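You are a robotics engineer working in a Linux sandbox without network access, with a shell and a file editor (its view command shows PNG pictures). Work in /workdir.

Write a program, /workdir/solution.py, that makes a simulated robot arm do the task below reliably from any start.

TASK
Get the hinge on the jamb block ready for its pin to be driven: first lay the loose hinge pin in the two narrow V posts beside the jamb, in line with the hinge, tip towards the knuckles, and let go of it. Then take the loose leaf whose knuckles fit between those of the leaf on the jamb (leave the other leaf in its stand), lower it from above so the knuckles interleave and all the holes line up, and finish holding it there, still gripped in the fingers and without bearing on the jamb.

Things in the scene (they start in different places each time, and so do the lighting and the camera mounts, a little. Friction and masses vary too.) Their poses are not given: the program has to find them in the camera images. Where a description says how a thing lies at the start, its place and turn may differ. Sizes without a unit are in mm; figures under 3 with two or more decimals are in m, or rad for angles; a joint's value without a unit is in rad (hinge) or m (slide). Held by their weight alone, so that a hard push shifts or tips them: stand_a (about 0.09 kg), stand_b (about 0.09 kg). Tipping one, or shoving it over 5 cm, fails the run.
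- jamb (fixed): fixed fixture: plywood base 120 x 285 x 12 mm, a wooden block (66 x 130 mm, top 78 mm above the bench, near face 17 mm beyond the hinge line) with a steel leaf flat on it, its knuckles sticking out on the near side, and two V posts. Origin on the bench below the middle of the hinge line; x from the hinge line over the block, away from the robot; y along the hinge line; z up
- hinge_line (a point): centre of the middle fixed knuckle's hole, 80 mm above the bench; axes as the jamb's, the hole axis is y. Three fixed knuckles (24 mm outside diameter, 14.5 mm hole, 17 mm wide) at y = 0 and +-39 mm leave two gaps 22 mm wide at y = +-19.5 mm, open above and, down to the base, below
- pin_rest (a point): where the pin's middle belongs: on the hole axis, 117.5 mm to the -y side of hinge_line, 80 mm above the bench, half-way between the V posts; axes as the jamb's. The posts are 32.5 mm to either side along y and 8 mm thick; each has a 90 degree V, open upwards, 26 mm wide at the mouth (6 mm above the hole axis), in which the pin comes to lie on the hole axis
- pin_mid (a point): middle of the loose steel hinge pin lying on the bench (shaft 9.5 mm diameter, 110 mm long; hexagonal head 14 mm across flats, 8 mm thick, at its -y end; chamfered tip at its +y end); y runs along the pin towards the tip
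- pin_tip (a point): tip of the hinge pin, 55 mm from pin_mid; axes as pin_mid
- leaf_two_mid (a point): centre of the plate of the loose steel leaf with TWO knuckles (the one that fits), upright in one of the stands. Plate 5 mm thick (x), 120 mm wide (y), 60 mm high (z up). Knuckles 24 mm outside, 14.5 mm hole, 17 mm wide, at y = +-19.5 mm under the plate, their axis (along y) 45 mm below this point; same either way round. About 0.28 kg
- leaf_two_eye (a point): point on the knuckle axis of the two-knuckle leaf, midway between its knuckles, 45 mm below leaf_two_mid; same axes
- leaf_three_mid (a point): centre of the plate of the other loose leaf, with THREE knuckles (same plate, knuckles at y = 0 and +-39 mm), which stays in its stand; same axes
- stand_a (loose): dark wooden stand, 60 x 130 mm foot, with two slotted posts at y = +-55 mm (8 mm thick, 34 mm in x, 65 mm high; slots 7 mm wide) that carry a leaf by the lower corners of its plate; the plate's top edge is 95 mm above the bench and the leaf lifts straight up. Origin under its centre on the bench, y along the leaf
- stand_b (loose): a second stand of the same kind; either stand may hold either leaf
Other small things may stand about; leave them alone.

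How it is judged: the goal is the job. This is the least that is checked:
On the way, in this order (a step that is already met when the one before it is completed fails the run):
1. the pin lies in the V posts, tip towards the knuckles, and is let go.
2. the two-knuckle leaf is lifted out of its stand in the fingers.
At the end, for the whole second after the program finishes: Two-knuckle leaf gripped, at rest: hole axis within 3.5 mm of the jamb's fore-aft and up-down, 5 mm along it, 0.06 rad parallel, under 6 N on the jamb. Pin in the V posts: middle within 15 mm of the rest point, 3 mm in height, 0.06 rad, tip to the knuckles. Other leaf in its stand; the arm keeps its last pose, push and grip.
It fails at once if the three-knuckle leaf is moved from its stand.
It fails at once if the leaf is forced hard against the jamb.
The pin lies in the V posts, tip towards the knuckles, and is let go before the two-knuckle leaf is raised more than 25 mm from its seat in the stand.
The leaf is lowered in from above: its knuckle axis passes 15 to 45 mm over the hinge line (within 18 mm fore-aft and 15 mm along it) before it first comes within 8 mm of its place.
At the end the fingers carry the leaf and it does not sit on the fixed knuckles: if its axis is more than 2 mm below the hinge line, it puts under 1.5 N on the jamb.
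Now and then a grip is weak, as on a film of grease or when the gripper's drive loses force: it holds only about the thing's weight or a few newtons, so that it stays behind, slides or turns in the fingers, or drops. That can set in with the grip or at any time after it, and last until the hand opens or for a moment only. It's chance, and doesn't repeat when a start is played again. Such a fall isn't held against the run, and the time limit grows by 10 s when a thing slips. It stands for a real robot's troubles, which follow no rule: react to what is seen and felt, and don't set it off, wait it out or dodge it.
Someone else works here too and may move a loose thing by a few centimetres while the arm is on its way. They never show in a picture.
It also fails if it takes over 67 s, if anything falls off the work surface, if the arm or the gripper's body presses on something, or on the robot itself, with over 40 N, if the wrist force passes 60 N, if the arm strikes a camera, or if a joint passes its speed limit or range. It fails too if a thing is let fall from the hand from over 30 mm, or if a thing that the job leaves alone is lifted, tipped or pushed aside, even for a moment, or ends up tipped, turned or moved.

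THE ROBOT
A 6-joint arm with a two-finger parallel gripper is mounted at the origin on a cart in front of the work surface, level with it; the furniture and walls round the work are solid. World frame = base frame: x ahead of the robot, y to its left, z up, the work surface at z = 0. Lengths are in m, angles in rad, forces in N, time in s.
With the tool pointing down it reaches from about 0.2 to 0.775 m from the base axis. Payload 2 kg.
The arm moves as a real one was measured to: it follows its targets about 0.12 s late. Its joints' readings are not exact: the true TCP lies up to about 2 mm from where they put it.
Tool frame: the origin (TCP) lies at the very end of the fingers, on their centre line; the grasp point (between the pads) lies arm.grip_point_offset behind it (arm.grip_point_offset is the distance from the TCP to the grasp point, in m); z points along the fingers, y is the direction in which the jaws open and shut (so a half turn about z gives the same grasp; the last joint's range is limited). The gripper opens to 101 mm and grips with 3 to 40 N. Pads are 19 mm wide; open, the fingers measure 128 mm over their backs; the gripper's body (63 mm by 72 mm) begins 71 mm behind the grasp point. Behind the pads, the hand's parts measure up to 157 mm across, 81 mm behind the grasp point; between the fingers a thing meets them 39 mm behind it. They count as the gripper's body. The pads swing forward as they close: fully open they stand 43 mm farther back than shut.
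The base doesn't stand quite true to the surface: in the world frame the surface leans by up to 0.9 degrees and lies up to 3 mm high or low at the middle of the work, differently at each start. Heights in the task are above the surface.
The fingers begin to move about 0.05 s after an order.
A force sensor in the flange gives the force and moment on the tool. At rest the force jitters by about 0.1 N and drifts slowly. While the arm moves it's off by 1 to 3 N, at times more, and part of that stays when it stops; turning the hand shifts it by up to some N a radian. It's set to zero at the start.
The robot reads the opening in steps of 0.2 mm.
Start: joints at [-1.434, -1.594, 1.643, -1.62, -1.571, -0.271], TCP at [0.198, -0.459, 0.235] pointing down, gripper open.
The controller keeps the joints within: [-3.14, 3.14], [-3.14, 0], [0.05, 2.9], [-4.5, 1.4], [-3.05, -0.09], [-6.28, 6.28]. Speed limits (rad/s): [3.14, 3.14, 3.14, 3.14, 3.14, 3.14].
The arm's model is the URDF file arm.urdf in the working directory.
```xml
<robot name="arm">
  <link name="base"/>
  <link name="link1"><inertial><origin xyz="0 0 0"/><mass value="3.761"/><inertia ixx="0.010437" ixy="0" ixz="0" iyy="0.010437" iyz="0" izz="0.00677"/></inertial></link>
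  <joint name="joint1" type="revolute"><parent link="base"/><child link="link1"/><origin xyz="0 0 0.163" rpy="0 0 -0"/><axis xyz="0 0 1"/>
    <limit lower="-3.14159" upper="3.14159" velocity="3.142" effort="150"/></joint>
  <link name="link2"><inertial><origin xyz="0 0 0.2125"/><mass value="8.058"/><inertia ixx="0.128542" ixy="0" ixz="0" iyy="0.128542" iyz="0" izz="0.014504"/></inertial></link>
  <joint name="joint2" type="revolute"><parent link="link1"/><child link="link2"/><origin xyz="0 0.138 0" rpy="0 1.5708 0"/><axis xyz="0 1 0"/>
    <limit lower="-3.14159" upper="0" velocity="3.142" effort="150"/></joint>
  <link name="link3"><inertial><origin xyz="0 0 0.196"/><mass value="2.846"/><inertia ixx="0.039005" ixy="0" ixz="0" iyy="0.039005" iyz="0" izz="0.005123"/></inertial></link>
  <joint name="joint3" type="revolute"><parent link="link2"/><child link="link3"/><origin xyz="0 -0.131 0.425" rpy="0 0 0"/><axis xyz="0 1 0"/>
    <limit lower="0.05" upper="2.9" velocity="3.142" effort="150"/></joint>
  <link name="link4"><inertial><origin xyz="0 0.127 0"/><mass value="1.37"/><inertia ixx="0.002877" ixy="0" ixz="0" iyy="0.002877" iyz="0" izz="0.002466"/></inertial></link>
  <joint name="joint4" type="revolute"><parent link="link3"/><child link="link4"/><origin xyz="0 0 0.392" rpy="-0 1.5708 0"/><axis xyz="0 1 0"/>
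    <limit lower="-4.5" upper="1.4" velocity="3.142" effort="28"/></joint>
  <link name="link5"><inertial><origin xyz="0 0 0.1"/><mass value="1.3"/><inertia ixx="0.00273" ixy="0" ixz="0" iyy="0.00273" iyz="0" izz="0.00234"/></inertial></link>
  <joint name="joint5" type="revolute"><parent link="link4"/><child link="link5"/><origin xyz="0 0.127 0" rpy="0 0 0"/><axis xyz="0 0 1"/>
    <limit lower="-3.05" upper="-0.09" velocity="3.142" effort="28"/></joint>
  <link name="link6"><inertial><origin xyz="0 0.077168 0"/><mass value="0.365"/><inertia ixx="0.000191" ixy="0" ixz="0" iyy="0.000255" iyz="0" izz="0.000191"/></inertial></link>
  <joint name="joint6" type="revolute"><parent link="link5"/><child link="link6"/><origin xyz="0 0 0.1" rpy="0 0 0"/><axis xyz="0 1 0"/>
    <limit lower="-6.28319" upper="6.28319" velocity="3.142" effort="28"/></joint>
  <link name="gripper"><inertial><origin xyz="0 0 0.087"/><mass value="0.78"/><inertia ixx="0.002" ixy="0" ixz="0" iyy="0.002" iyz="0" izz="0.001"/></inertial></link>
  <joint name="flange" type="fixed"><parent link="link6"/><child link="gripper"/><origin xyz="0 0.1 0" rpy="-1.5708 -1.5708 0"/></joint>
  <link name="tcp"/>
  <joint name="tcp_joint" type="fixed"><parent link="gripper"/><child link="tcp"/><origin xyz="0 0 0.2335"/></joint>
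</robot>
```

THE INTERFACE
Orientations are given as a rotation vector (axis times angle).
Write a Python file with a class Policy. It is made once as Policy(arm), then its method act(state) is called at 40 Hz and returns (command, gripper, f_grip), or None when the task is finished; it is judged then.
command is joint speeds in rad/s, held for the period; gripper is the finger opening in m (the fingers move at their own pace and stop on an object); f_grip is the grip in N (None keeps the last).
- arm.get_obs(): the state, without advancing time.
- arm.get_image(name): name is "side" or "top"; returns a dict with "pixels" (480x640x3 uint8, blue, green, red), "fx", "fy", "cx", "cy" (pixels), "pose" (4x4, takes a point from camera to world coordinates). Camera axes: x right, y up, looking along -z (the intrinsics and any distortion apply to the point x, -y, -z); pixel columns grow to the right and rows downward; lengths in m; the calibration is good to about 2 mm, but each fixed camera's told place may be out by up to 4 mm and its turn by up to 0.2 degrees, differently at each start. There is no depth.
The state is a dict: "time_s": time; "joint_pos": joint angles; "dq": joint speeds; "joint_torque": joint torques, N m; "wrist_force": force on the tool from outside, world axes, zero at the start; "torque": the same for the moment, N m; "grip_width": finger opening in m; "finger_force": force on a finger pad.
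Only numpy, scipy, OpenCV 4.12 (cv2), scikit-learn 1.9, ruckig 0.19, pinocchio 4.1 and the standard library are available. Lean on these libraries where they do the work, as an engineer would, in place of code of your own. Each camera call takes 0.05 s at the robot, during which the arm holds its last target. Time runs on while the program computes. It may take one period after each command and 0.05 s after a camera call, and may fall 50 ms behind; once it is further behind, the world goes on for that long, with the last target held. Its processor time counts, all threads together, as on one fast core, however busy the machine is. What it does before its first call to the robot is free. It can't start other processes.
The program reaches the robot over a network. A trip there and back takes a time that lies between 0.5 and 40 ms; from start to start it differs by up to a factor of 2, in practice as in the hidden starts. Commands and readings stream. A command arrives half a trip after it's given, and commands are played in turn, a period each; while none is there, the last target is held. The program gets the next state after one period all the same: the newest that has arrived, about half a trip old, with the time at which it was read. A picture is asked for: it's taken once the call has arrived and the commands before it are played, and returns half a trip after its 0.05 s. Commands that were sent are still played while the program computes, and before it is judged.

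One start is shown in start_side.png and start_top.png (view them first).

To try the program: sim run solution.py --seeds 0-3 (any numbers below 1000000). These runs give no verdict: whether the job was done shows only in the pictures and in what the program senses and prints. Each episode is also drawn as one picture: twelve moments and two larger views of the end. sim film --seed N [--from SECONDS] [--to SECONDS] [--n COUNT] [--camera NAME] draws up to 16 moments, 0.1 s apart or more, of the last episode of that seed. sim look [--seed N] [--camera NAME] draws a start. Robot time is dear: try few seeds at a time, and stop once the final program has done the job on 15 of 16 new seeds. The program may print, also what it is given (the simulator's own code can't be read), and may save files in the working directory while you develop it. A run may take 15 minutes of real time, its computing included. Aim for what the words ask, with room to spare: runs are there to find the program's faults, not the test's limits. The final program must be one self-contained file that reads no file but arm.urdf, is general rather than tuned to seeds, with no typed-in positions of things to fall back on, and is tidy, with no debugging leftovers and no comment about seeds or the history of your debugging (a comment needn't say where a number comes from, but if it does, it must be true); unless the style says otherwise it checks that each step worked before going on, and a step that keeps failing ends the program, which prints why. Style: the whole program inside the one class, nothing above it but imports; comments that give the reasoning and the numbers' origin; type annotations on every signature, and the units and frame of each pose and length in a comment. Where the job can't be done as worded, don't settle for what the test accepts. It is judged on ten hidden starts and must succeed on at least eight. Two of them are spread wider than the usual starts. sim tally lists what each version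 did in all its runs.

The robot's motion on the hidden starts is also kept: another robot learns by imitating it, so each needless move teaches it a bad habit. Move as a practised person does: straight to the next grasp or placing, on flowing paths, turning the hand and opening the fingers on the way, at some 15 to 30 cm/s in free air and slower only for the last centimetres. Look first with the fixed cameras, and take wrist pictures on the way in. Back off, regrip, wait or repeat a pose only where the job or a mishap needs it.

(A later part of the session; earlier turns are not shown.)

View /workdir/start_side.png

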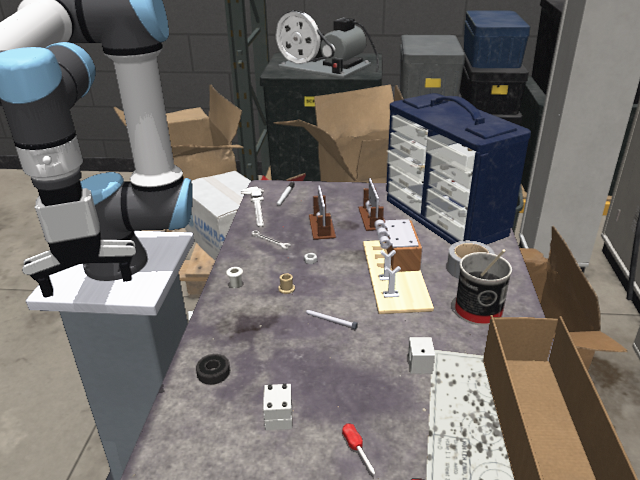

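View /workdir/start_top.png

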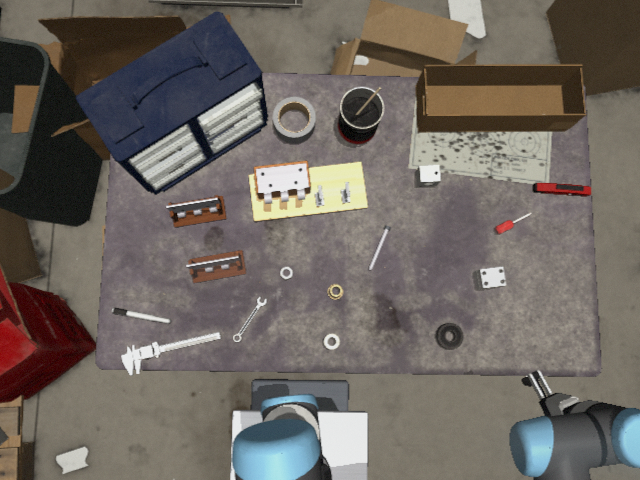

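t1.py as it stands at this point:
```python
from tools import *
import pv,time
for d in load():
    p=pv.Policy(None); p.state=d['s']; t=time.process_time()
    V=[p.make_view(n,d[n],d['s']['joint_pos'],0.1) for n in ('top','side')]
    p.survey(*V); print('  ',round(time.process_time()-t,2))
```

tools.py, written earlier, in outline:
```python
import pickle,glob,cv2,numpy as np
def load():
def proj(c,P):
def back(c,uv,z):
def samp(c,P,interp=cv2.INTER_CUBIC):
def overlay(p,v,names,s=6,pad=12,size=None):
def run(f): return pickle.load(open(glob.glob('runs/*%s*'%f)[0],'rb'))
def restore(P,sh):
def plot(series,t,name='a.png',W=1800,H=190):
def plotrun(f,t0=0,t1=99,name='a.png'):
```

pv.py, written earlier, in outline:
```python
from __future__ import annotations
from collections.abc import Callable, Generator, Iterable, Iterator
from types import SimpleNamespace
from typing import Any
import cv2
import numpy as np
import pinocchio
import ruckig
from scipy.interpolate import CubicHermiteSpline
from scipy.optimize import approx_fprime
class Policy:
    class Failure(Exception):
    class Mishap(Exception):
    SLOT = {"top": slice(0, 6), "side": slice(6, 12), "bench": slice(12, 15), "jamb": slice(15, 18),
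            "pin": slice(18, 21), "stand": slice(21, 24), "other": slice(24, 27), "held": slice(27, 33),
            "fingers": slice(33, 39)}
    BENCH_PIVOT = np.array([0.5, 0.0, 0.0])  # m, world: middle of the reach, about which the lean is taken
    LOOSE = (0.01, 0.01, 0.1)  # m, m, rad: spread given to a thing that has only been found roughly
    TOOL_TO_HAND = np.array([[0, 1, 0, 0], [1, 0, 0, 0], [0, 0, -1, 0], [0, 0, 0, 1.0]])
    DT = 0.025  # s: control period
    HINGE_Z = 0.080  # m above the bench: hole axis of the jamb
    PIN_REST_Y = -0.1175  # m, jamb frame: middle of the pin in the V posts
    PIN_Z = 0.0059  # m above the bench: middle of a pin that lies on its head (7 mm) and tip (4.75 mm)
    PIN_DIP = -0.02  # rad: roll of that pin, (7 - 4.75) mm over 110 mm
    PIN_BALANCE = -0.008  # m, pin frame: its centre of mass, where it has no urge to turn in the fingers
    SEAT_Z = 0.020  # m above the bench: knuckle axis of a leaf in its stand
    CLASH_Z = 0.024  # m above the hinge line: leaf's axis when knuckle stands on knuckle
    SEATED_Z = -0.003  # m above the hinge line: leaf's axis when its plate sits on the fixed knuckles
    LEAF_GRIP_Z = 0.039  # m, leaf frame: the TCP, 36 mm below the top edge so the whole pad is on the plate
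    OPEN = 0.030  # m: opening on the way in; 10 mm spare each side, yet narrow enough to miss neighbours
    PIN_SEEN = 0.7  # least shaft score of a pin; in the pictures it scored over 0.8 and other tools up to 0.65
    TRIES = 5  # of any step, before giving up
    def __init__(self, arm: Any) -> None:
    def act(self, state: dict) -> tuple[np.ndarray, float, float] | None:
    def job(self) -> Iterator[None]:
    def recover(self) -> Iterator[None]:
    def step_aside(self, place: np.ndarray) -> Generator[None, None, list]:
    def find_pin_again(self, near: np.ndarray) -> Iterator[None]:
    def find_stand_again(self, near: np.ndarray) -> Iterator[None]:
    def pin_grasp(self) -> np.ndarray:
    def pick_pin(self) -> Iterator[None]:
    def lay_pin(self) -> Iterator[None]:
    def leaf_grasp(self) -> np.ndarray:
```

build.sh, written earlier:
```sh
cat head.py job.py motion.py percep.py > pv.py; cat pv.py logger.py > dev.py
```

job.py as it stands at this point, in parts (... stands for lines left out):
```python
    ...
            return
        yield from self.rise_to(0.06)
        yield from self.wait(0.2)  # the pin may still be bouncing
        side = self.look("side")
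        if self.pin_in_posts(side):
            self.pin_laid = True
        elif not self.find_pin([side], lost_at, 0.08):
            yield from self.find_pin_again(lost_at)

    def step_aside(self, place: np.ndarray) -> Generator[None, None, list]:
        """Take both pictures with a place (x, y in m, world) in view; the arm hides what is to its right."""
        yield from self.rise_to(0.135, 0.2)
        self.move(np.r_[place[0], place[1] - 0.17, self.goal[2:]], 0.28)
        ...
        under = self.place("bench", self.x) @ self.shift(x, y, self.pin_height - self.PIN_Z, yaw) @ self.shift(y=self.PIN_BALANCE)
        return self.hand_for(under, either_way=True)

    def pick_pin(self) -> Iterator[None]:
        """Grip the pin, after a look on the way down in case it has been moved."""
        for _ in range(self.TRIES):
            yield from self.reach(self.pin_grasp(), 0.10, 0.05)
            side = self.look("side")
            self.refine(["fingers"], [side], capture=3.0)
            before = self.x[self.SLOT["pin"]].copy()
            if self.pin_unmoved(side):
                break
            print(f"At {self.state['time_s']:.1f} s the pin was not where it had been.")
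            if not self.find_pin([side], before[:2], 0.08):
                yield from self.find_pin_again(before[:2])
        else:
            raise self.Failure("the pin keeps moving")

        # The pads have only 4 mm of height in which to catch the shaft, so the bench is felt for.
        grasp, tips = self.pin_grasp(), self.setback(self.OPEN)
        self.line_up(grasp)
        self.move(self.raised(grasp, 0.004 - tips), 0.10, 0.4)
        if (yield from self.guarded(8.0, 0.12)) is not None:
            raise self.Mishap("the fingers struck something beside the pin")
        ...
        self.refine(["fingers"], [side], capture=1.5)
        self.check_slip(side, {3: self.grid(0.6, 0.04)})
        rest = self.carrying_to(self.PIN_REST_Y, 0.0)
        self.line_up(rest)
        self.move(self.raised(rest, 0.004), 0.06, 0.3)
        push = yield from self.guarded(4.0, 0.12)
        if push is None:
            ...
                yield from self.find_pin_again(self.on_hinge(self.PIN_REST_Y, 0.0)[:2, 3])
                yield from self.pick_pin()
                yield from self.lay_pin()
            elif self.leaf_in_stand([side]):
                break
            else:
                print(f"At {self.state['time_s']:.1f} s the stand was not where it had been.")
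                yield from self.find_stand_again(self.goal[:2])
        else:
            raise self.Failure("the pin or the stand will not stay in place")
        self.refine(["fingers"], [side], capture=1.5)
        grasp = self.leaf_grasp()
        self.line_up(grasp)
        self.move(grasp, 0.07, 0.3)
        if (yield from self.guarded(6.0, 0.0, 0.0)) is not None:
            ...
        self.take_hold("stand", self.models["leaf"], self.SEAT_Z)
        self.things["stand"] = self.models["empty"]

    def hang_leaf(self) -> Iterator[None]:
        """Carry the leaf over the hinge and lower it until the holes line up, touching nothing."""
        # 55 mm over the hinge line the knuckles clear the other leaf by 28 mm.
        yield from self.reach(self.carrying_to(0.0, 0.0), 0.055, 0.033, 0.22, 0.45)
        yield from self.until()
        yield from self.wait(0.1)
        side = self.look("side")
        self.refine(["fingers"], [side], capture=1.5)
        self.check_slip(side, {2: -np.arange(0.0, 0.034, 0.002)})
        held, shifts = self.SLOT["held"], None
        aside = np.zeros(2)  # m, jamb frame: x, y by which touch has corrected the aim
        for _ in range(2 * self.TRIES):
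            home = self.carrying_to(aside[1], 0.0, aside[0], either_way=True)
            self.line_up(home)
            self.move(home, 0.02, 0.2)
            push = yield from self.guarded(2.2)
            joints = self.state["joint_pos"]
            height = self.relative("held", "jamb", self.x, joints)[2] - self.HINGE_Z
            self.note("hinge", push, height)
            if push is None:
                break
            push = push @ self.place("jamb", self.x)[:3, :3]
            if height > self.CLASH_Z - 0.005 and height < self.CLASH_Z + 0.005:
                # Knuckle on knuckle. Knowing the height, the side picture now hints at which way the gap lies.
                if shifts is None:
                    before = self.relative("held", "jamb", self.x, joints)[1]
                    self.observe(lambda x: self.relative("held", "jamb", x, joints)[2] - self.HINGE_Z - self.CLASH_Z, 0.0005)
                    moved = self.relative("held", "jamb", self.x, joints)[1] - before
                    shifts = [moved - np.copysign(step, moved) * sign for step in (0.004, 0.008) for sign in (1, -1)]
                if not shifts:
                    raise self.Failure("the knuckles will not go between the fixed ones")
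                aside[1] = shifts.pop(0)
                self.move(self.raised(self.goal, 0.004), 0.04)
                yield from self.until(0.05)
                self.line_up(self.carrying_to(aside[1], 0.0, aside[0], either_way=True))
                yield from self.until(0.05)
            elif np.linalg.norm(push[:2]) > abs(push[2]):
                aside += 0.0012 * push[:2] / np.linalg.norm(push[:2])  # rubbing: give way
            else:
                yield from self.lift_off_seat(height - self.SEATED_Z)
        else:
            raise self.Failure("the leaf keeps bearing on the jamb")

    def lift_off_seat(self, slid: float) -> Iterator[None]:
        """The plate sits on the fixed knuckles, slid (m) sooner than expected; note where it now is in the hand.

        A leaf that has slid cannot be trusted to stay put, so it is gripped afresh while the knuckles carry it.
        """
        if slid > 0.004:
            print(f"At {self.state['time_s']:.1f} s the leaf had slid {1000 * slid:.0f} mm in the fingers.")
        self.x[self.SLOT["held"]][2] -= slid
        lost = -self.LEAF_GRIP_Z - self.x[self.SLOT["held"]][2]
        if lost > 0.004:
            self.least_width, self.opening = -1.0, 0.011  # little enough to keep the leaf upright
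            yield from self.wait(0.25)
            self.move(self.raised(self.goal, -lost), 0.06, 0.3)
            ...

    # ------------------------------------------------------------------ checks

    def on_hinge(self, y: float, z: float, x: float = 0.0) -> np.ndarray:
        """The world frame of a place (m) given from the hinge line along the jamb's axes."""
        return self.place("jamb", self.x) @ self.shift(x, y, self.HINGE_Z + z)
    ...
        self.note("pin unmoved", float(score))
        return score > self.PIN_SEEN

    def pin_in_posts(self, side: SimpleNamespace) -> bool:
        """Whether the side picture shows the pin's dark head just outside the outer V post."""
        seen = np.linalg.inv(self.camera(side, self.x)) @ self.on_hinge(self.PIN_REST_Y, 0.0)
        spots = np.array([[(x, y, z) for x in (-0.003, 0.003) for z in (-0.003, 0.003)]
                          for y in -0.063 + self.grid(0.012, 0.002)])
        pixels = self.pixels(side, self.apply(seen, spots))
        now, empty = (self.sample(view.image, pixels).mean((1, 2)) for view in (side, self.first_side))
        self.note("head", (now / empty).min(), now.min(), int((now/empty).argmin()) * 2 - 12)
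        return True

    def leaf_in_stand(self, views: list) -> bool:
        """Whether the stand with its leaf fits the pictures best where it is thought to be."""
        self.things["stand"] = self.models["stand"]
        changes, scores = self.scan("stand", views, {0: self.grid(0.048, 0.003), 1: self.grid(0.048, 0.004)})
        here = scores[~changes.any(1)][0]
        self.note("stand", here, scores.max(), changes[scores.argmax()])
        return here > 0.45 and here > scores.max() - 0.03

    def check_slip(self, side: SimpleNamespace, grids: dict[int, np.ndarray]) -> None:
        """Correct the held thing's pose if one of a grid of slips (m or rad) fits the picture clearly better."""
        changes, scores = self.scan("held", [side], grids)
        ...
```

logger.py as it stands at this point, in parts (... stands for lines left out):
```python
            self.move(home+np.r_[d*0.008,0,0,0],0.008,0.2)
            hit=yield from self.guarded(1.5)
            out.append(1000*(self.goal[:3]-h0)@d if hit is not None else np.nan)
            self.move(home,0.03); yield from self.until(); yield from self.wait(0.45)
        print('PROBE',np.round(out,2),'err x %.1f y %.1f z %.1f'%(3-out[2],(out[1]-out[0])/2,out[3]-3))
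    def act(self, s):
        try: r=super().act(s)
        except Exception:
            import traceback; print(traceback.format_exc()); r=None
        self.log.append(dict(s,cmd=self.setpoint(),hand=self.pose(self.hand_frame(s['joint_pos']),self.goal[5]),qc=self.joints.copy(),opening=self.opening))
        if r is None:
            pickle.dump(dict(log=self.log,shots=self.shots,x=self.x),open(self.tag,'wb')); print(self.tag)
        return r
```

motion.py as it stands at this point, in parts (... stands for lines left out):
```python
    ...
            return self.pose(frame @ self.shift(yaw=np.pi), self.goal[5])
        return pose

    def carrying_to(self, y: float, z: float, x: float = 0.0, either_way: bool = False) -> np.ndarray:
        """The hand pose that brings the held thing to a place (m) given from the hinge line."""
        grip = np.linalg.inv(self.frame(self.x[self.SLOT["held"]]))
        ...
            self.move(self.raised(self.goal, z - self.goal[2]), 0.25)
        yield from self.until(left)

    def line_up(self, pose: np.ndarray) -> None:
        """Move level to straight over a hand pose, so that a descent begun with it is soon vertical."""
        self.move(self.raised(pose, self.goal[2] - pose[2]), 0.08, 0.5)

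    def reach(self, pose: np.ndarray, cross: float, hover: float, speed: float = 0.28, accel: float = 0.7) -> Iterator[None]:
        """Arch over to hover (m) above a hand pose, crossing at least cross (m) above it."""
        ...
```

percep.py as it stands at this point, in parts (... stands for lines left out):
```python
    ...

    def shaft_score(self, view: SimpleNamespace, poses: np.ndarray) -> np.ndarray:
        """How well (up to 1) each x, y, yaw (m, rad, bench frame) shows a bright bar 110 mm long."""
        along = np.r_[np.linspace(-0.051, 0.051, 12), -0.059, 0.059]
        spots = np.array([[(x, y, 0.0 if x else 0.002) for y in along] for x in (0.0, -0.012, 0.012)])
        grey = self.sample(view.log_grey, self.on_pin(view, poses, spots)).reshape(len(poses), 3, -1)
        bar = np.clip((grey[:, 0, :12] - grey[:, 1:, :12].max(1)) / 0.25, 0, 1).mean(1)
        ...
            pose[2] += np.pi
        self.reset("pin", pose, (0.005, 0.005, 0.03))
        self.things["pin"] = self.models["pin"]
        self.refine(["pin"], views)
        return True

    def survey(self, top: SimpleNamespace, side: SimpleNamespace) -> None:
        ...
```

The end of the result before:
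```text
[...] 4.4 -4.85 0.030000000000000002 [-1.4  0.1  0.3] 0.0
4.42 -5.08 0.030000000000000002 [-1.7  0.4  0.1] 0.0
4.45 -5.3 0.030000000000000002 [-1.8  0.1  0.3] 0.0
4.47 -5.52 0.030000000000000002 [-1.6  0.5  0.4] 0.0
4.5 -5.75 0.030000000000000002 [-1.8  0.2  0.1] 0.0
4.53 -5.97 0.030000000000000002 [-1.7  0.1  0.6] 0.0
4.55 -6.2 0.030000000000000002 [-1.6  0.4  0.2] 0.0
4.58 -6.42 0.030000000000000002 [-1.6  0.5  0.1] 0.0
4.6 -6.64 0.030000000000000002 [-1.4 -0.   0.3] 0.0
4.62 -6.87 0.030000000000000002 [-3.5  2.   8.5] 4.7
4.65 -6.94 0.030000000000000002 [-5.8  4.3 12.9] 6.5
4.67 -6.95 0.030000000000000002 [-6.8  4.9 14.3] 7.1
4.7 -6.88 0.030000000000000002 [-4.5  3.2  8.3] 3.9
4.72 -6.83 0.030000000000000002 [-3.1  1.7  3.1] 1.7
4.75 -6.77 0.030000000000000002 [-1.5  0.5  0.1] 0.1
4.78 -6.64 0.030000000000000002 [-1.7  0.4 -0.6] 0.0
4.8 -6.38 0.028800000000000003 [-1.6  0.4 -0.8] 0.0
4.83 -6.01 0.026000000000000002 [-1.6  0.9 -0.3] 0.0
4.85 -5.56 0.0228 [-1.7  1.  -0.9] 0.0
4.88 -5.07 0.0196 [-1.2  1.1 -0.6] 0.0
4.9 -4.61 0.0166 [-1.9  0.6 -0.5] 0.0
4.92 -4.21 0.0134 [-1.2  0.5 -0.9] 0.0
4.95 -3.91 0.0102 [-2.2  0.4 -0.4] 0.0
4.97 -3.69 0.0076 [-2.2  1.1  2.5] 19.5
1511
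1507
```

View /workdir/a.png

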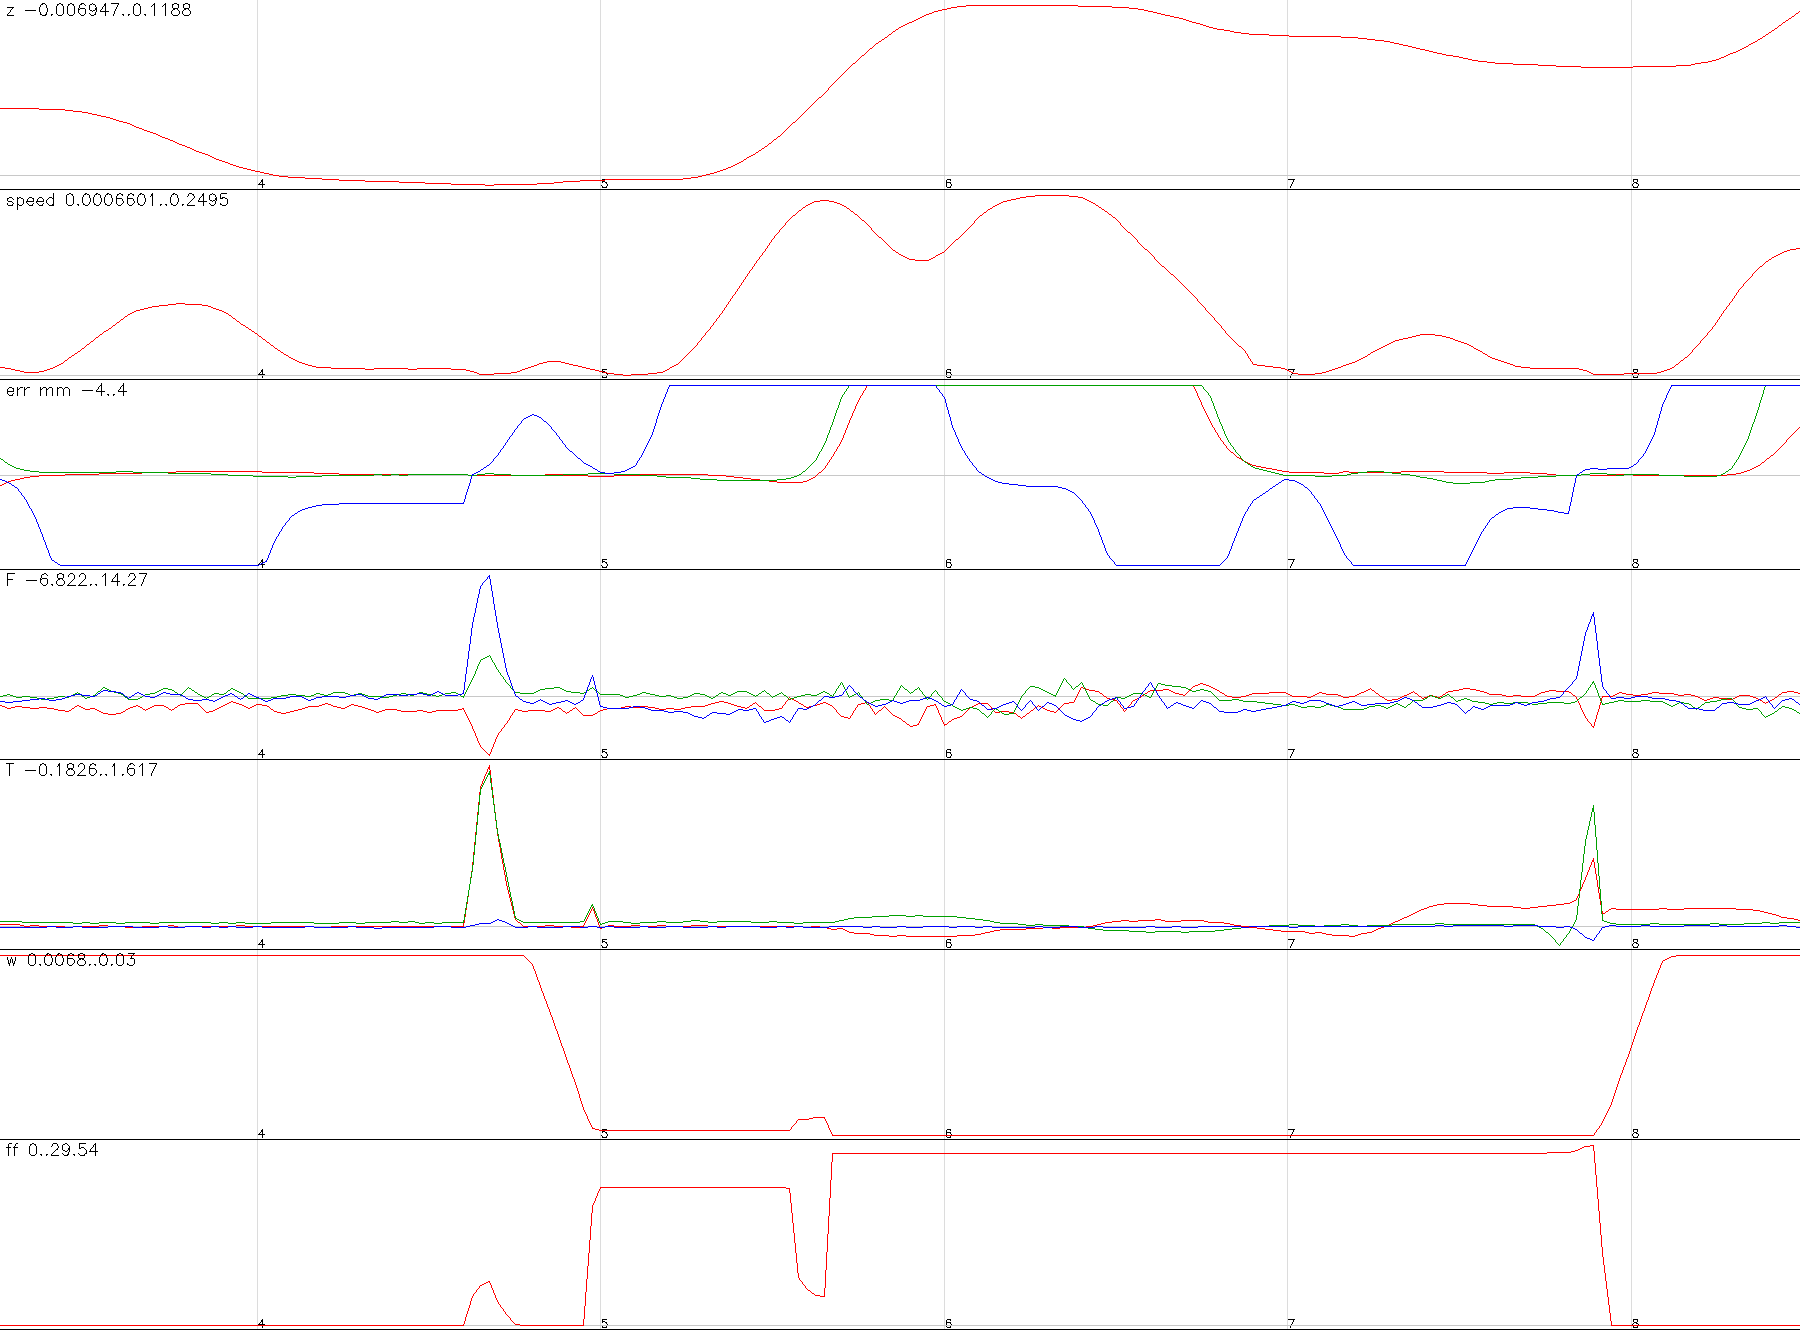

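```bash
cd /workdir; python - <<'E'
s=open('job.py').read()
a=s.index('    def pick_pin'); b=s.index('        # The pads have only 4 mm')
s=s[:a]+'''    def pick_pin(self) -> Iterator[None]:
        """Grip the pin, after a look on the way down in case it has been moved."""
        for _ in range(self.TRIES):
            yield from self.reach(self.pin_grasp(), 0.10, 0.05)
            side = self.look("side")
            self.refine(["fingers"], [side], capture=3.0)
            if self.pin_unmoved(side):
                break
            print(f"At {self.state['time_s']:.1f} s the pin was not where it had been.")
            if self.find_pin([side], self.goal[:2], 0.07, (self.pin_height - self.PIN_Z,)):
                break
            yield from self.find_pin_again(self.goal[:2])
        else:
            raise self.Failure("the pin cannot be seen from above it")

'''+s[b:]
s=s.replace("        self.line_up(grasp)\n","        yield from self.line_up(grasp)\n").replace("        self.line_up(rest)\n","        yield from self.line_up(rest)\n")
s=s.replace('''        yield from self.until()
        side = self.look("side")
        self.refine(["fingers"], [side], capture=1.5)
        self.check_slip(side, {3: self.grid(0.6, 0.04)})
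''','''        side = self.look("side")
        self.refine(["fingers"], [side], capture=1.5)
        # A weak grip may have let the pin swing. The posts level a small swing; a large one is undone by the wrist.
        swings, scores = self.scan("held", [side], {3: self.grid(0.6, 0.04)})
        self.note("swing", scores[np.abs(swings[:, 3]) < 0.15].max(), scores.max(), swings[scores.argmax(), 3])
        if scores.max() > scores[np.abs(swings[:, 3]) < 0.15].max() + 0.1:
            self.x[self.SLOT["held"]] += swings[scores.argmax()]
''')
s=s.replace('''            elif self.leaf_in_stand([side]):
                break
            else:
                print(f"At {self.state['time_s']:.1f} s the stand was not where it had been.")
                yield from self.find_stand_again(self.goal[:2])
''','''                continue
            if self.leaf_in_stand([side]):
                break
            print(f"At {self.state['time_s']:.1f} s the stand was not where it had been.")
            if self.follow_stand(side):
                break
            yield from self.find_stand_again(self.goal[:2])
''')
a=s.index('    def hang_leaf'); b=s.index('    def lift_off_seat')
s=s[:a]+'''    def hang_leaf(self) -> Iterator[None]:
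        """Carry the leaf over the hinge and lower it until the holes line up, touching nothing."""
        # 57 mm over the hinge line the knuckles clear the other leaf by 30 mm, so even a leaf that has slid passes.
        yield from self.reach(self.carrying_to(0.0, 0.0), 0.057, 0.045, 0.22, 0.45)
        self.refine(["fingers"], [self.look("side")], capture=1.5)
        aim = np.zeros(2)  # m, jamb frame: x, y of the leaf's axis, as corrected by touch
        gaps, between = None, False
        for _ in range(2 * self.TRIES):
            push = yield from self.lower_leaf(aim)
            joints = self.state["joint_pos"]
            at = self.relative("held", "jamb", self.x, joints)[:3] - (0, 0, self.HINGE_Z)
            self.note("hinge", push, at)
            if push is None:
                return
            push = push @ self.place("jamb", self.x)[:3, :3]
            if np.linalg.norm(push[:2]) > abs(push[2]):
                # Only a leaf that is between the knuckles can be pushed sideways; give way by most of the play.
                aim, between = at[:2] + 0.002 * push[:2] / np.linalg.norm(push[:2]), True
            elif between or at[2] < self.CLASH_Z - 0.005:
                yield from self.lift_off_seat(at[2] - self.SEATED_Z)
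            else:
                gaps = self.likely_gaps(joints) if gaps is None else gaps
                if not gaps:
                    raise self.Failure("the knuckles will not go between the fixed ones")
                aim[1] = gaps.pop(0)
                self.move(self.raised(self.goal, 0.005), 0.04)
                yield from self.until()
            yield from self.wait(0.3)  # lets the push die away before the next one is felt for
        raise self.Failure("the leaf keeps bearing on the jamb")

    def lower_leaf(self, aim: np.ndarray) -> Generator[None, None, np.ndarray | None]:
        """Lower the leaf's axis to the hinge line at aim (x, y in m, jamb frame); returns any push met (N, world)."""
        home = self.carrying_to(aim[1], 0.0, aim[0])
        over = self.goal[2] - home[2]
        self.move(self.raised(home, min(over, self.CLASH_Z + 0.006)), 0.045 if over > 0.035 else 0.015, 0.3)
        push = yield from self.guarded(3.0, 0.15)
        if push is None:
            # Resting the leaf takes at least its 2.7 N off the sensor, however weak the grip.
            self.move(home, 0.02, 0.2)
            push = yield from self.guarded(2.0, lag=0.4)
        return push

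    def likely_gaps(self, joints: np.ndarray) -> list[float]:
        """With knuckle standing on knuckle at joints (rad): where along the hinge (m) to try, likeliest first.

        The side picture mixes height and y; now that the height is known, it hints at which way y is off.
        The gap leaves a window of 5 mm, so steps of 4 mm cannot miss it.
        """
        before = self.relative("held", "jamb", self.x, joints)[1]
        self.observe(lambda x: self.relative("held", "jamb", x, joints)[2] - self.HINGE_Z - self.CLASH_Z, 0.0005)
        now = self.relative("held", "jamb", self.x, joints)[1]
        return [now - np.copysign(1, now - before) * step for step in (0.004, -0.004, 0.008, -0.008)]

'''+s[b:]
s=s.replace('''        yield from self.until()
        yield from self.wait(0.4)
''','''        yield from self.until()
''')
a=s.index('    def pin_in_posts'); b=s.index('    def leaf_in_stand')
s=s[:a]+'''    def pin_in_posts(self, side: SimpleNamespace) -> bool:
        """Whether the side picture shows the pin's dark, bluish head within 14 mm of its place by the outer post.

        In the pictures the head is under 0.45 as bright as lit plywood; steel in shadow is about 0.55.
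        """
        seen = np.linalg.inv(self.camera(side, self.x)) @ self.on_hinge(self.PIN_REST_Y, 0.0)
        spots = np.array([[(x, y, z) for x in (-0.003, 0.003) for z in (-0.003, 0.003)]
                          for y in -0.063 + self.grid(0.014, 0.002)])
        pixels = self.pixels(side, self.apply(seen, spots))
        now, empty = (self.sample(view.image, pixels) for view in (side, self.first_side))
        darker = now.mean((1, 2)) / empty.mean((1, 2))
        grey = (now[..., 0] > 0.85 * now[..., 2]).all(1)
        self.note("head", darker.min(), now.mean((1, 2)).min(), empty.mean((1,2))[darker.argmin()], int(darker.argmin()) * 2 - 14, grey[darker.argmin()])
        return bool((grey & ((darker < 0.5) | (now.max((1, 2)) < 90))).any())

'''+s[b:]
a=s.index('    def check_slip')
s=s[:a]+'''    def follow_stand(self, side: SimpleNamespace) -> bool:
        """Find a stand that has been moved a few cm in the side picture; returns whether it fits well there."""
        x, cov = self.x.copy(), self.cov.copy()
        self.reset("stand", x[self.SLOT["stand"]], self.LOOSE)
        self.search("stand", side, (0.048, 0.048, 0.3), (0.003, 0.006, 0.075))
        self.search("stand", side, (0.003, 0.008, 0.06), (0.001, 0.002, 0.02))
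        found = self.refine(["stand"], [side])["stand"]
        apart = np.linalg.norm((self.x[self.SLOT["stand"]] - self.x[self.SLOT["other"]])[:2])
        self.note("follow", found, (self.x - x)[21:24], apart)
        if found > 0.7 and apart > 0.05:
            return True
        self.x, self.cov = x, cov
        return False

'''
open('job.py','w').write(s)
s=open('motion.py').read()
s=s.replace('''    def line_up(self, pose: np.ndarray) -> None:
        """Move level to straight over a hand pose, so that a descent begun with it is soon vertical."""
        self.move(self.raised(pose, self.goal[2] - pose[2]), 0.08, 0.5)
''','''    def line_up(self, pose: np.ndarray) -> Iterator[None]:
        """Move level to straight over a hand pose; the last 0.3 s, which is all of a small correction, joins the descent."""
        self.move(self.raised(pose, self.goal[2] - pose[2]), 0.15)
        yield from self.until(0.3)
''').replace(", x: float = 0.0, either_way: bool = False)",", x: float = 0.0)")
open('motion.py','w').write(s)
s=open('percep.py').read()
s=s.replace('''        along = np.r_[np.linspace(-0.051, 0.051, 12), -0.059, 0.059]
''','''        slack = 0.004 if view.name == "side" else 0.0  # seen aslant, the head hides the shaft's end
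        along = np.r_[np.linspace(slack - 0.051, 0.051 - slack, 12), -0.059 - slack / 2, 0.059 + slack / 2]
''').replace("(x, y, 0.0 if x else 0.002)","(x, y, 0.0 if x else 0.003)")
s=s.replace('''        self.refine(["pin"], views)
''','''        self.refine(["pin"], views, capture=0.75)
''')
open('percep.py','w').write(s)
s=open('logger.py').read()
s=s.replace('''        if r is None:
''','''        if r is None:
            w=[l['time_s'] for l in self.log if l['opening']==0 and 0.002<l['grip_width']<0.0105 and l['finger_force']<15 ]
            w=[t for t in w if sum(abs(t-u)<0.06 for u in w)>2]
            if w: print('WEAK',len(w),w[0],w[-1])
''')
open('logger.py','w').write(s)
E
sh build.sh; python t1.py | grep find | cut -d' ' -f4 | tr '\n' ' '; python - <<'E'
from tools import *
import pv
for f in ('1515','1507','1511','1512'):
  for sh in run(f)['shots'][2:4]:
    if 'pin' in sh['things'] and sh['name']=='side':
      p,v=restore(pv.Policy,sh); p.pin_unmoved(v); p.find_pin([v],p.x[18:20].copy(),0.07); print((p.x-sh['x'])[18:21].round(4))
E
sim run dev.py --seeds 1,4-10 | grep -v -e vote -e drawn -e printed
```

```text
0.9818 0.9642 0.9576 0.9822 0.926 0.9501 1.0 0.911 0.9862 1.0 0.9971 0.9059 0.9482 0.9878 2.76 pin unmoved 0.7044
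2.76 find pin 0.7267 [0.5467, -0.3802, 0.1288] 0.0059
2.76 vote [1.7697, 0.5025]
[ 0.0004 -0.0055  0.007 ]
2.75 pin unmoved 0.9283
2.75 find pin 0.6648 [0.4579, -0.2474, -0.0144] 0.0059
[0. 0. 0.]
2.52 pin unmoved 0.5032
2.52 find pin 0.929 [0.4382, -0.3036, 1.023] 0.0059
2.52 vote [1.5916, 0.6954]
[ 0.0177 -0.0096 -0.0028]
3.09 pin unmoved 0.888
3.09 find pin 0.9017 [0.4363, -0.3045, 1.0136] 0.0059
3.09 vote [1.6741, 0.6317]
[ 0.0007 -0.0005 -0.0054]
2.54 pin unmoved 0.0133
2.54 find pin 0.994 [0.4651, -0.3528, 1.2586] 0.0059
2.54 vote [0.9726, -0.0545]
[-0.0096  0.0204  0.0006]
3.16 pin unmoved 0.9167
3.16 find pin 0.9167 [0.4656, -0.3534, 1.2632] 0.0059
3.16 vote [1.3512, 1.1889]
[ 0.0028 -0.001  -0.0018]
seed 1: ran (22.78 s, 0.47 s of it while the program computed)
  peaks (forces smoothed over 0.04 s; joint_speed as a share of its limit): {'wrist_N': 10.24, 'joint_speed': 0.23}
    0.0 survey {'jamb': 0.79, 'stand': 0.85, 'other': 0.88} 0.759 -0.7411
    0.0 find pin 0.9642 [0.5476, -0.3755, 0.0957] 0.0059
    2.74 pin unmoved 0.7096
    3.77 observe 0.004 0.0016
    6.1 swing 0.867 0.867 0.0
    7.31 V [1.2931, 0.2416, 3.1977] [0.0002, -0.1175, 0.0796, -0.0001, -0.0005, 0.0]
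    9.58 head 0.42757264 83.97412 196.43823 0 True
    9.58 stand 0.7156 0.7212 [0.0, -0.004, 0.0]
    16.16 hinge None [-0.0002, 0.0001, -0.0003]
    DONE at 16.1583
    PROBE [1.98 3.58 4.58 2.42] err x -1.6 y 0.8 z -0.6
    runs/r1799222424124_1664.pkl
seed 4: ran (22.72 s, 0.48 s of it while the program computed)
  peaks (forces smoothed over 0.04 s; joint_speed as a share of its limit): {'wrist_N': 10.67, 'joint_speed': 0.6}
    0.0 survey {'jamb': 0.82, 'stand': 0.83, 'other': 0.86} 0.8369 -0.8513
    0.0 find pin 0.926 [0.5725, -0.2789, 1.3837] 0.0059
    2.98 pin unmoved 0.9085
    4.04 observe 0.0036 0.0015
    6.54 swing 0.8331 0.8331 0.0
    7.71 V [-1.6755, 0.2192, 3.378] [-0.0001, -0.1175, 0.0801, 0.0, 0.0002, 0.0]
    9.83 head 0.36117086 64.88037 179.63899 -2 True
    9.83 stand 0.6578 0.6578 [0.0, 0.0, 0.0]
    16.24 hinge None [-0.0002, -0.0, -0.0003]
    DONE at 16.2417
    PROBE [2.38 3.17 3.16 2.64] err x -0.2 y 0.4 z -0.4
    runs/r1799222424340_1666.pkl
seed 5: ran (23.49 s, 0.57 s of it while the program computed)
  peaks (forces smoothed over 0.04 s; joint_speed as a share of its limit): {'wrist_N': 9.44, 'joint_speed': 0.46}
    0.0 survey {'jamb': 0.84, 'stand': 0.86, 'other': 0.86} 0.7863 -0.7997
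    0.0 find pin 0.9501 [0.5164, -0.3286, 1.377] 0.0059
    2.73 pin unmoved 1.0
    4.07 observe 0.001 0.0014
    6.52 swing 0.9255 0.9255 0.04
    7.71 V [-2.8977, 0.2578, 3.9253] [-0.0001, -0.1175, 0.0804, 0.0, 0.0002, -0.0]
    10.16 head 0.30071467 57.335285 190.6634 -2 True
    10.16 stand 0.7161 0.7161 [0.0, 0.0, 0.0]
    16.9 hinge None [-0.0002, 0.0, -0.0003]
    DONE at 16.9
    PROBE [2.2  3.47 3.55 3.09] err x -0.6 y 0.6 z 0.1
    runs/r1799222424165_1670.pkl
seed 6: ran (24.71 s, 0.53 s of it while the program computed)
  peaks (forces smoothed over 0.04 s; joint_speed as a share of its limit): {'wrist_N': 8.59, 'joint_speed': 0.65}
    0.0 survey {'jamb': 0.89, 'stand': 0.83, 'other': 0.87} 0.738 -0.7405
    0.0 find pin 1.0 [0.5679, -0.3364, -1.0159] 0.0059
    2.93 pin unmoved 1.0
    4.15 observe 0.0024 0.0014
    6.88 swing 0.9538 0.9538 0.0
    7.98 V [-2.6273, 0.257, 3.5647] [-0.0001, -0.1175, 0.0807, 0.0, 0.0002, 0.0]
    10.76 head 0.3609738 55.60612 154.04475 -2 True
    10.76 stand 0.8515 0.8515 [0.0, 0.0, 0.0]
    17.97 hinge None [-0.0002, 0.0, -0.0003]
    DONE at 17.9667
    PROBE [2.92 2.73 3.55 3.84] err x -0.6 y -0.1 z 0.8
    runs/r1799222424227_1671.pkl
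seed 7: ran (27.44 s, 0.5 s of it while the program computed)
  peaks (forces smoothed over 0.04 s; joint_speed as a share of its limit): {'wrist_N': 21.16, 'joint_speed': 0.44}
    0.0 survey {'jamb': 0.83, 'stand': 0.86, 'other': 0.82} 0.8461 -0.8378
    0.0 find pin 0.911 [0.3857, -0.2295, -2.028] 0.0059
    2.57 pin unmoved 0.9005
    3.78 observe 0.0024 0.0013
    At 4.7 s the pin slipped out of the fingers.
    5.38 head 0.9811687 157.68628 165.8343 10 False
    5.38 find pin 0.9072 [0.3936, -0.2362, 1.1429] 0.0059
    6.33 pin unmoved 0.8878
    7.74 observe 0.0004 0.0007
    10.29 swing 0.9448 0.9448 0.04
    11.38 V [-3.638, 0.2109, 4.9147] [-0.0001, -0.1175, 0.081, 0.0, 0.0003, 0.0]
    14.0 head 0.30607966 55.885742 182.58562 -4 True
    14.0 stand 0.6221 0.6221 [0.0, 0.0, 0.0]
    20.94 hinge None [-0.0002, 0.0, -0.0002]
    DONE at 20.9417
    PROBE [3.   2.42 3.   3.3 ] err x 0.0 y -0.3 z 0.3
    WEAK 12 4.3583 4.6333
    runs/r1799222460510_1700.pkl
seed 8: ran (47.83 s, 2.51 s of it while the program computed)
  peaks (forces smoothed over 0.04 s; joint_speed as a share of its limit): {'wrist_N': 33.31, 'joint_speed': 0.63}; upsets: ['hinge_pin was moved 16 mm at 1.9 s']
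    0.0 survey {'jamb': 0.87, 'stand': 0.83, 'other': 0.88} 0.8161 -0.7886
    0.0 find pin 0.9862 [0.459, -0.2112, -0.9071] 0.0059
    2.76 pin unmoved 0.5712
    At 2.8 s the pin was not where it had been.
    2.76 find pin 1.0 [0.4691, -0.1996, 2.2674] 0.0059
    4.3 observe 0.0008 0.0013
    6.97 swing 0.8808 0.8808 0.0
    8.17 V [-1.3709, 0.671, 8.0563] [0.0002, -0.1175, 0.08, -0.0001, -0.0005, 0.0]
    10.72 head 0.45302945 83.692955 184.74065 -2 False
    10.72 pin not in posts
    13.68 find pin 0.4968 [0.3621, 0.1236, 1.0] 0.0059
    13.68 find pin 0.8114 [0.3604, 0.1301, 0.9955] 0.0179
    16.5 pin unmoved 0.0502
    At 16.5 s the pin was not where it had been.
    16.5 find pin 0.6 [0.3381, 0.2607, -2.9484] 0.0179
    18.31 find pin 0.5904 [0.3673, 0.3665, 2.9684] 0.0059
    18.31 find pin 0.8322 [0.4556, 0.2997, 2.7179] 0.0119
    20.75 pin unmoved 0.2108
    At 20.8 s the pin was not where it had been.
    20.75 find pin 0.7833 [0.3111, 0.2632, -2.9146] 0.0119
    At 21.9 s the fingers struck something beside the pin.
    22.37 head 0.44661957 82.50879 184.74065 -2 False
    22.37 find pin 0.6588 [0.3475, 0.4033, 0.1785] 0.0059
    24.18 find pin 0.6935 [0.3032, 0.2759, 0.2641] 0.0119
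    24.18 find pin 0.9185 [0.3949, 0.2842, 2.7928] 0.0059
    26.02 pin unmoved 0.1605
    At 26.0 s the pin was not where it had been.
    26.02 find pin 0.9203 [0.3021, 0.2907, 0.2718] 0.0059
    At 26.9 s the fingers struck something beside the pin.
    27.41 head 0.44857553 82.96615 185.61052 -4 False
    27.41 find pin 0.586 [0.318, 0.2359, 0.2485] 0.0059
    29.22 find pin 0.6416 [0.3063, 0.2777, 0.2946] 0.0119
    29.22 find pin 0.6661 [0.5843, 0.3618, 2.9219] 0.0059
    29.22 find pin 0.811 [0.3105, 0.2668, 0.2859] 0.0179
    30.95 pin unmoved 0.8296
    At 33.1 s the fingers closed to -0.0 mm, which is not the pin.
    33.96 head 0.44791135 82.595215 184.4008 -2 False
    33.96 find pin 0.8799 [0.2998, 0.2937, 0.2218] 0.0059
    34.67 pin unmoved 0.6092
    At 34.7 s the pin was not where it had been.
    34.67 find pin 0.6832 [0.3088, 0.2734, -2.8936] 0.0059
    36.54 find pin 0.6863 [0.3046, 0.29, 0.2953] 0.0059
    36.54 find pin 0.9883 [0.3771, 0.2772, 2.6699] 0.0059
    38.36 pin unmoved 0.1353
    At 38.4 s the pin was not where it had been.
    38.36 find pin 0.9481 [0.3023, 0.2909, 0.2804] 0.0059
    At 39.2 s the fingers struck something beside the pin.
    39.83 head 0.44873235 82.85791 184.64885 -2 False
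    39.83 find pin 0.6799 [0.3307, 0.3969, 0.1781] 0.0059
    41.63 find pin 0.5316 [0.3663, 0.3769, -0.1749] 0.0059
    41.63 find pin 0.7096 [0.5858, 0.3739, -0.1999] 0.0119
    44.13 pin unmoved 0.3851
    At 44.1 s the pin was not where it had been.
    44.13 find pin 0.6065 [0.5497, 0.3877, 0.0623] 0.0119
    45.97 find pin 0.5327 [0.3689, 0.3812, -0.1693] 0.0119
    45.97 find pin 0.6 [0.825, 0.5817, 0.4469] 0.0119
    45.97 find pin 0.6508 [0.3606, 0.3228, 2.9895] 0.0179
    Stopped: the pin is nowhere to be seen.
    WEAK 3 32.9083 32.9583
    runs/r1799222461720_1703.pkl
seed 9: ran (23.04 s, 0.51 s of it while the program computed)
  peaks (forces smoothed over 0.04 s; joint_speed as a share of its limit): {'wrist_N': 18.73, 'joint_speed': 0.47}; upsets: ['hinge_pin was moved 22 mm at 1.8 s']
    0.0 survey {'jamb': 0.85, 'stand': 0.85, 'other': 0.89} 0.8768 -0.7402
    0.0 find pin 0.9971 [0.4026, -0.1915, 1.5182] 0.0059
    2.7 pin unmoved 0.0019
    At 2.7 s the pin was not where it had been.
    2.7 find pin 1.0 [0.3819, -0.2034, 1.5211] 0.0059
    4.14 observe 0.0024 0.0014
    6.64 swing 0.9021 0.9021 0.04
    7.78 V [-1.0715, 0.487, 3.9369] [-0.0, -0.1175, 0.0804, 0.0, 0.0001, -0.0]
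    10.08 head 0.45144796 73.37598 167.2364 -2 False
    10.08 stand 0.8131 0.8131 [0.0, 0.0, 0.0]
    16.67 hinge None [-0.0002, 0.0001, -0.0002]
    DONE at 16.6667
    PROBE [1.66 3.8  3.61 1.85] err x -0.6 y 1.1 z -1.1
    runs/r1799222462290_1706.pkl
seed 10: ran (24.48 s, 0.49 s of it while the program computed)
  peaks (forces smoothed over 0.04 s; joint_speed as a share of its limit): {'wrist_N': 10.92, 'joint_speed': 0.66}
    0.0 survey {'jamb': 0.85, 'stand': 0.86, 'other': 0.83} 0.7382 -0.7326
    0.0 find pin 0.9059 [0.4591, -0.2708, 1.9366] 0.0059
    2.67 pin unmoved 0.7734
    3.9 observe 0.0019 0.0016
    6.58 swing 0.6898 0.6898 -0.04
    7.72 V [-2.4547, 0.2169, 4.159] [-0.0001, -0.1175, 0.0804, 0.0, 0.0002, 0.0]
    10.64 head 0.48716855 97.33008 199.78728 0 True
    10.64 stand 0.6085 0.6085 [0.0, 0.0, 0.0]
    17.99 hinge None [-0.0002, 0.0, -0.0003]
    DONE at 17.9917
    PROBE [2.43 3.04 3.41 2.81] err x -0.4 y 0.3 z -0.2
    runs/r1799222464747_1709.pkl
8 run
```

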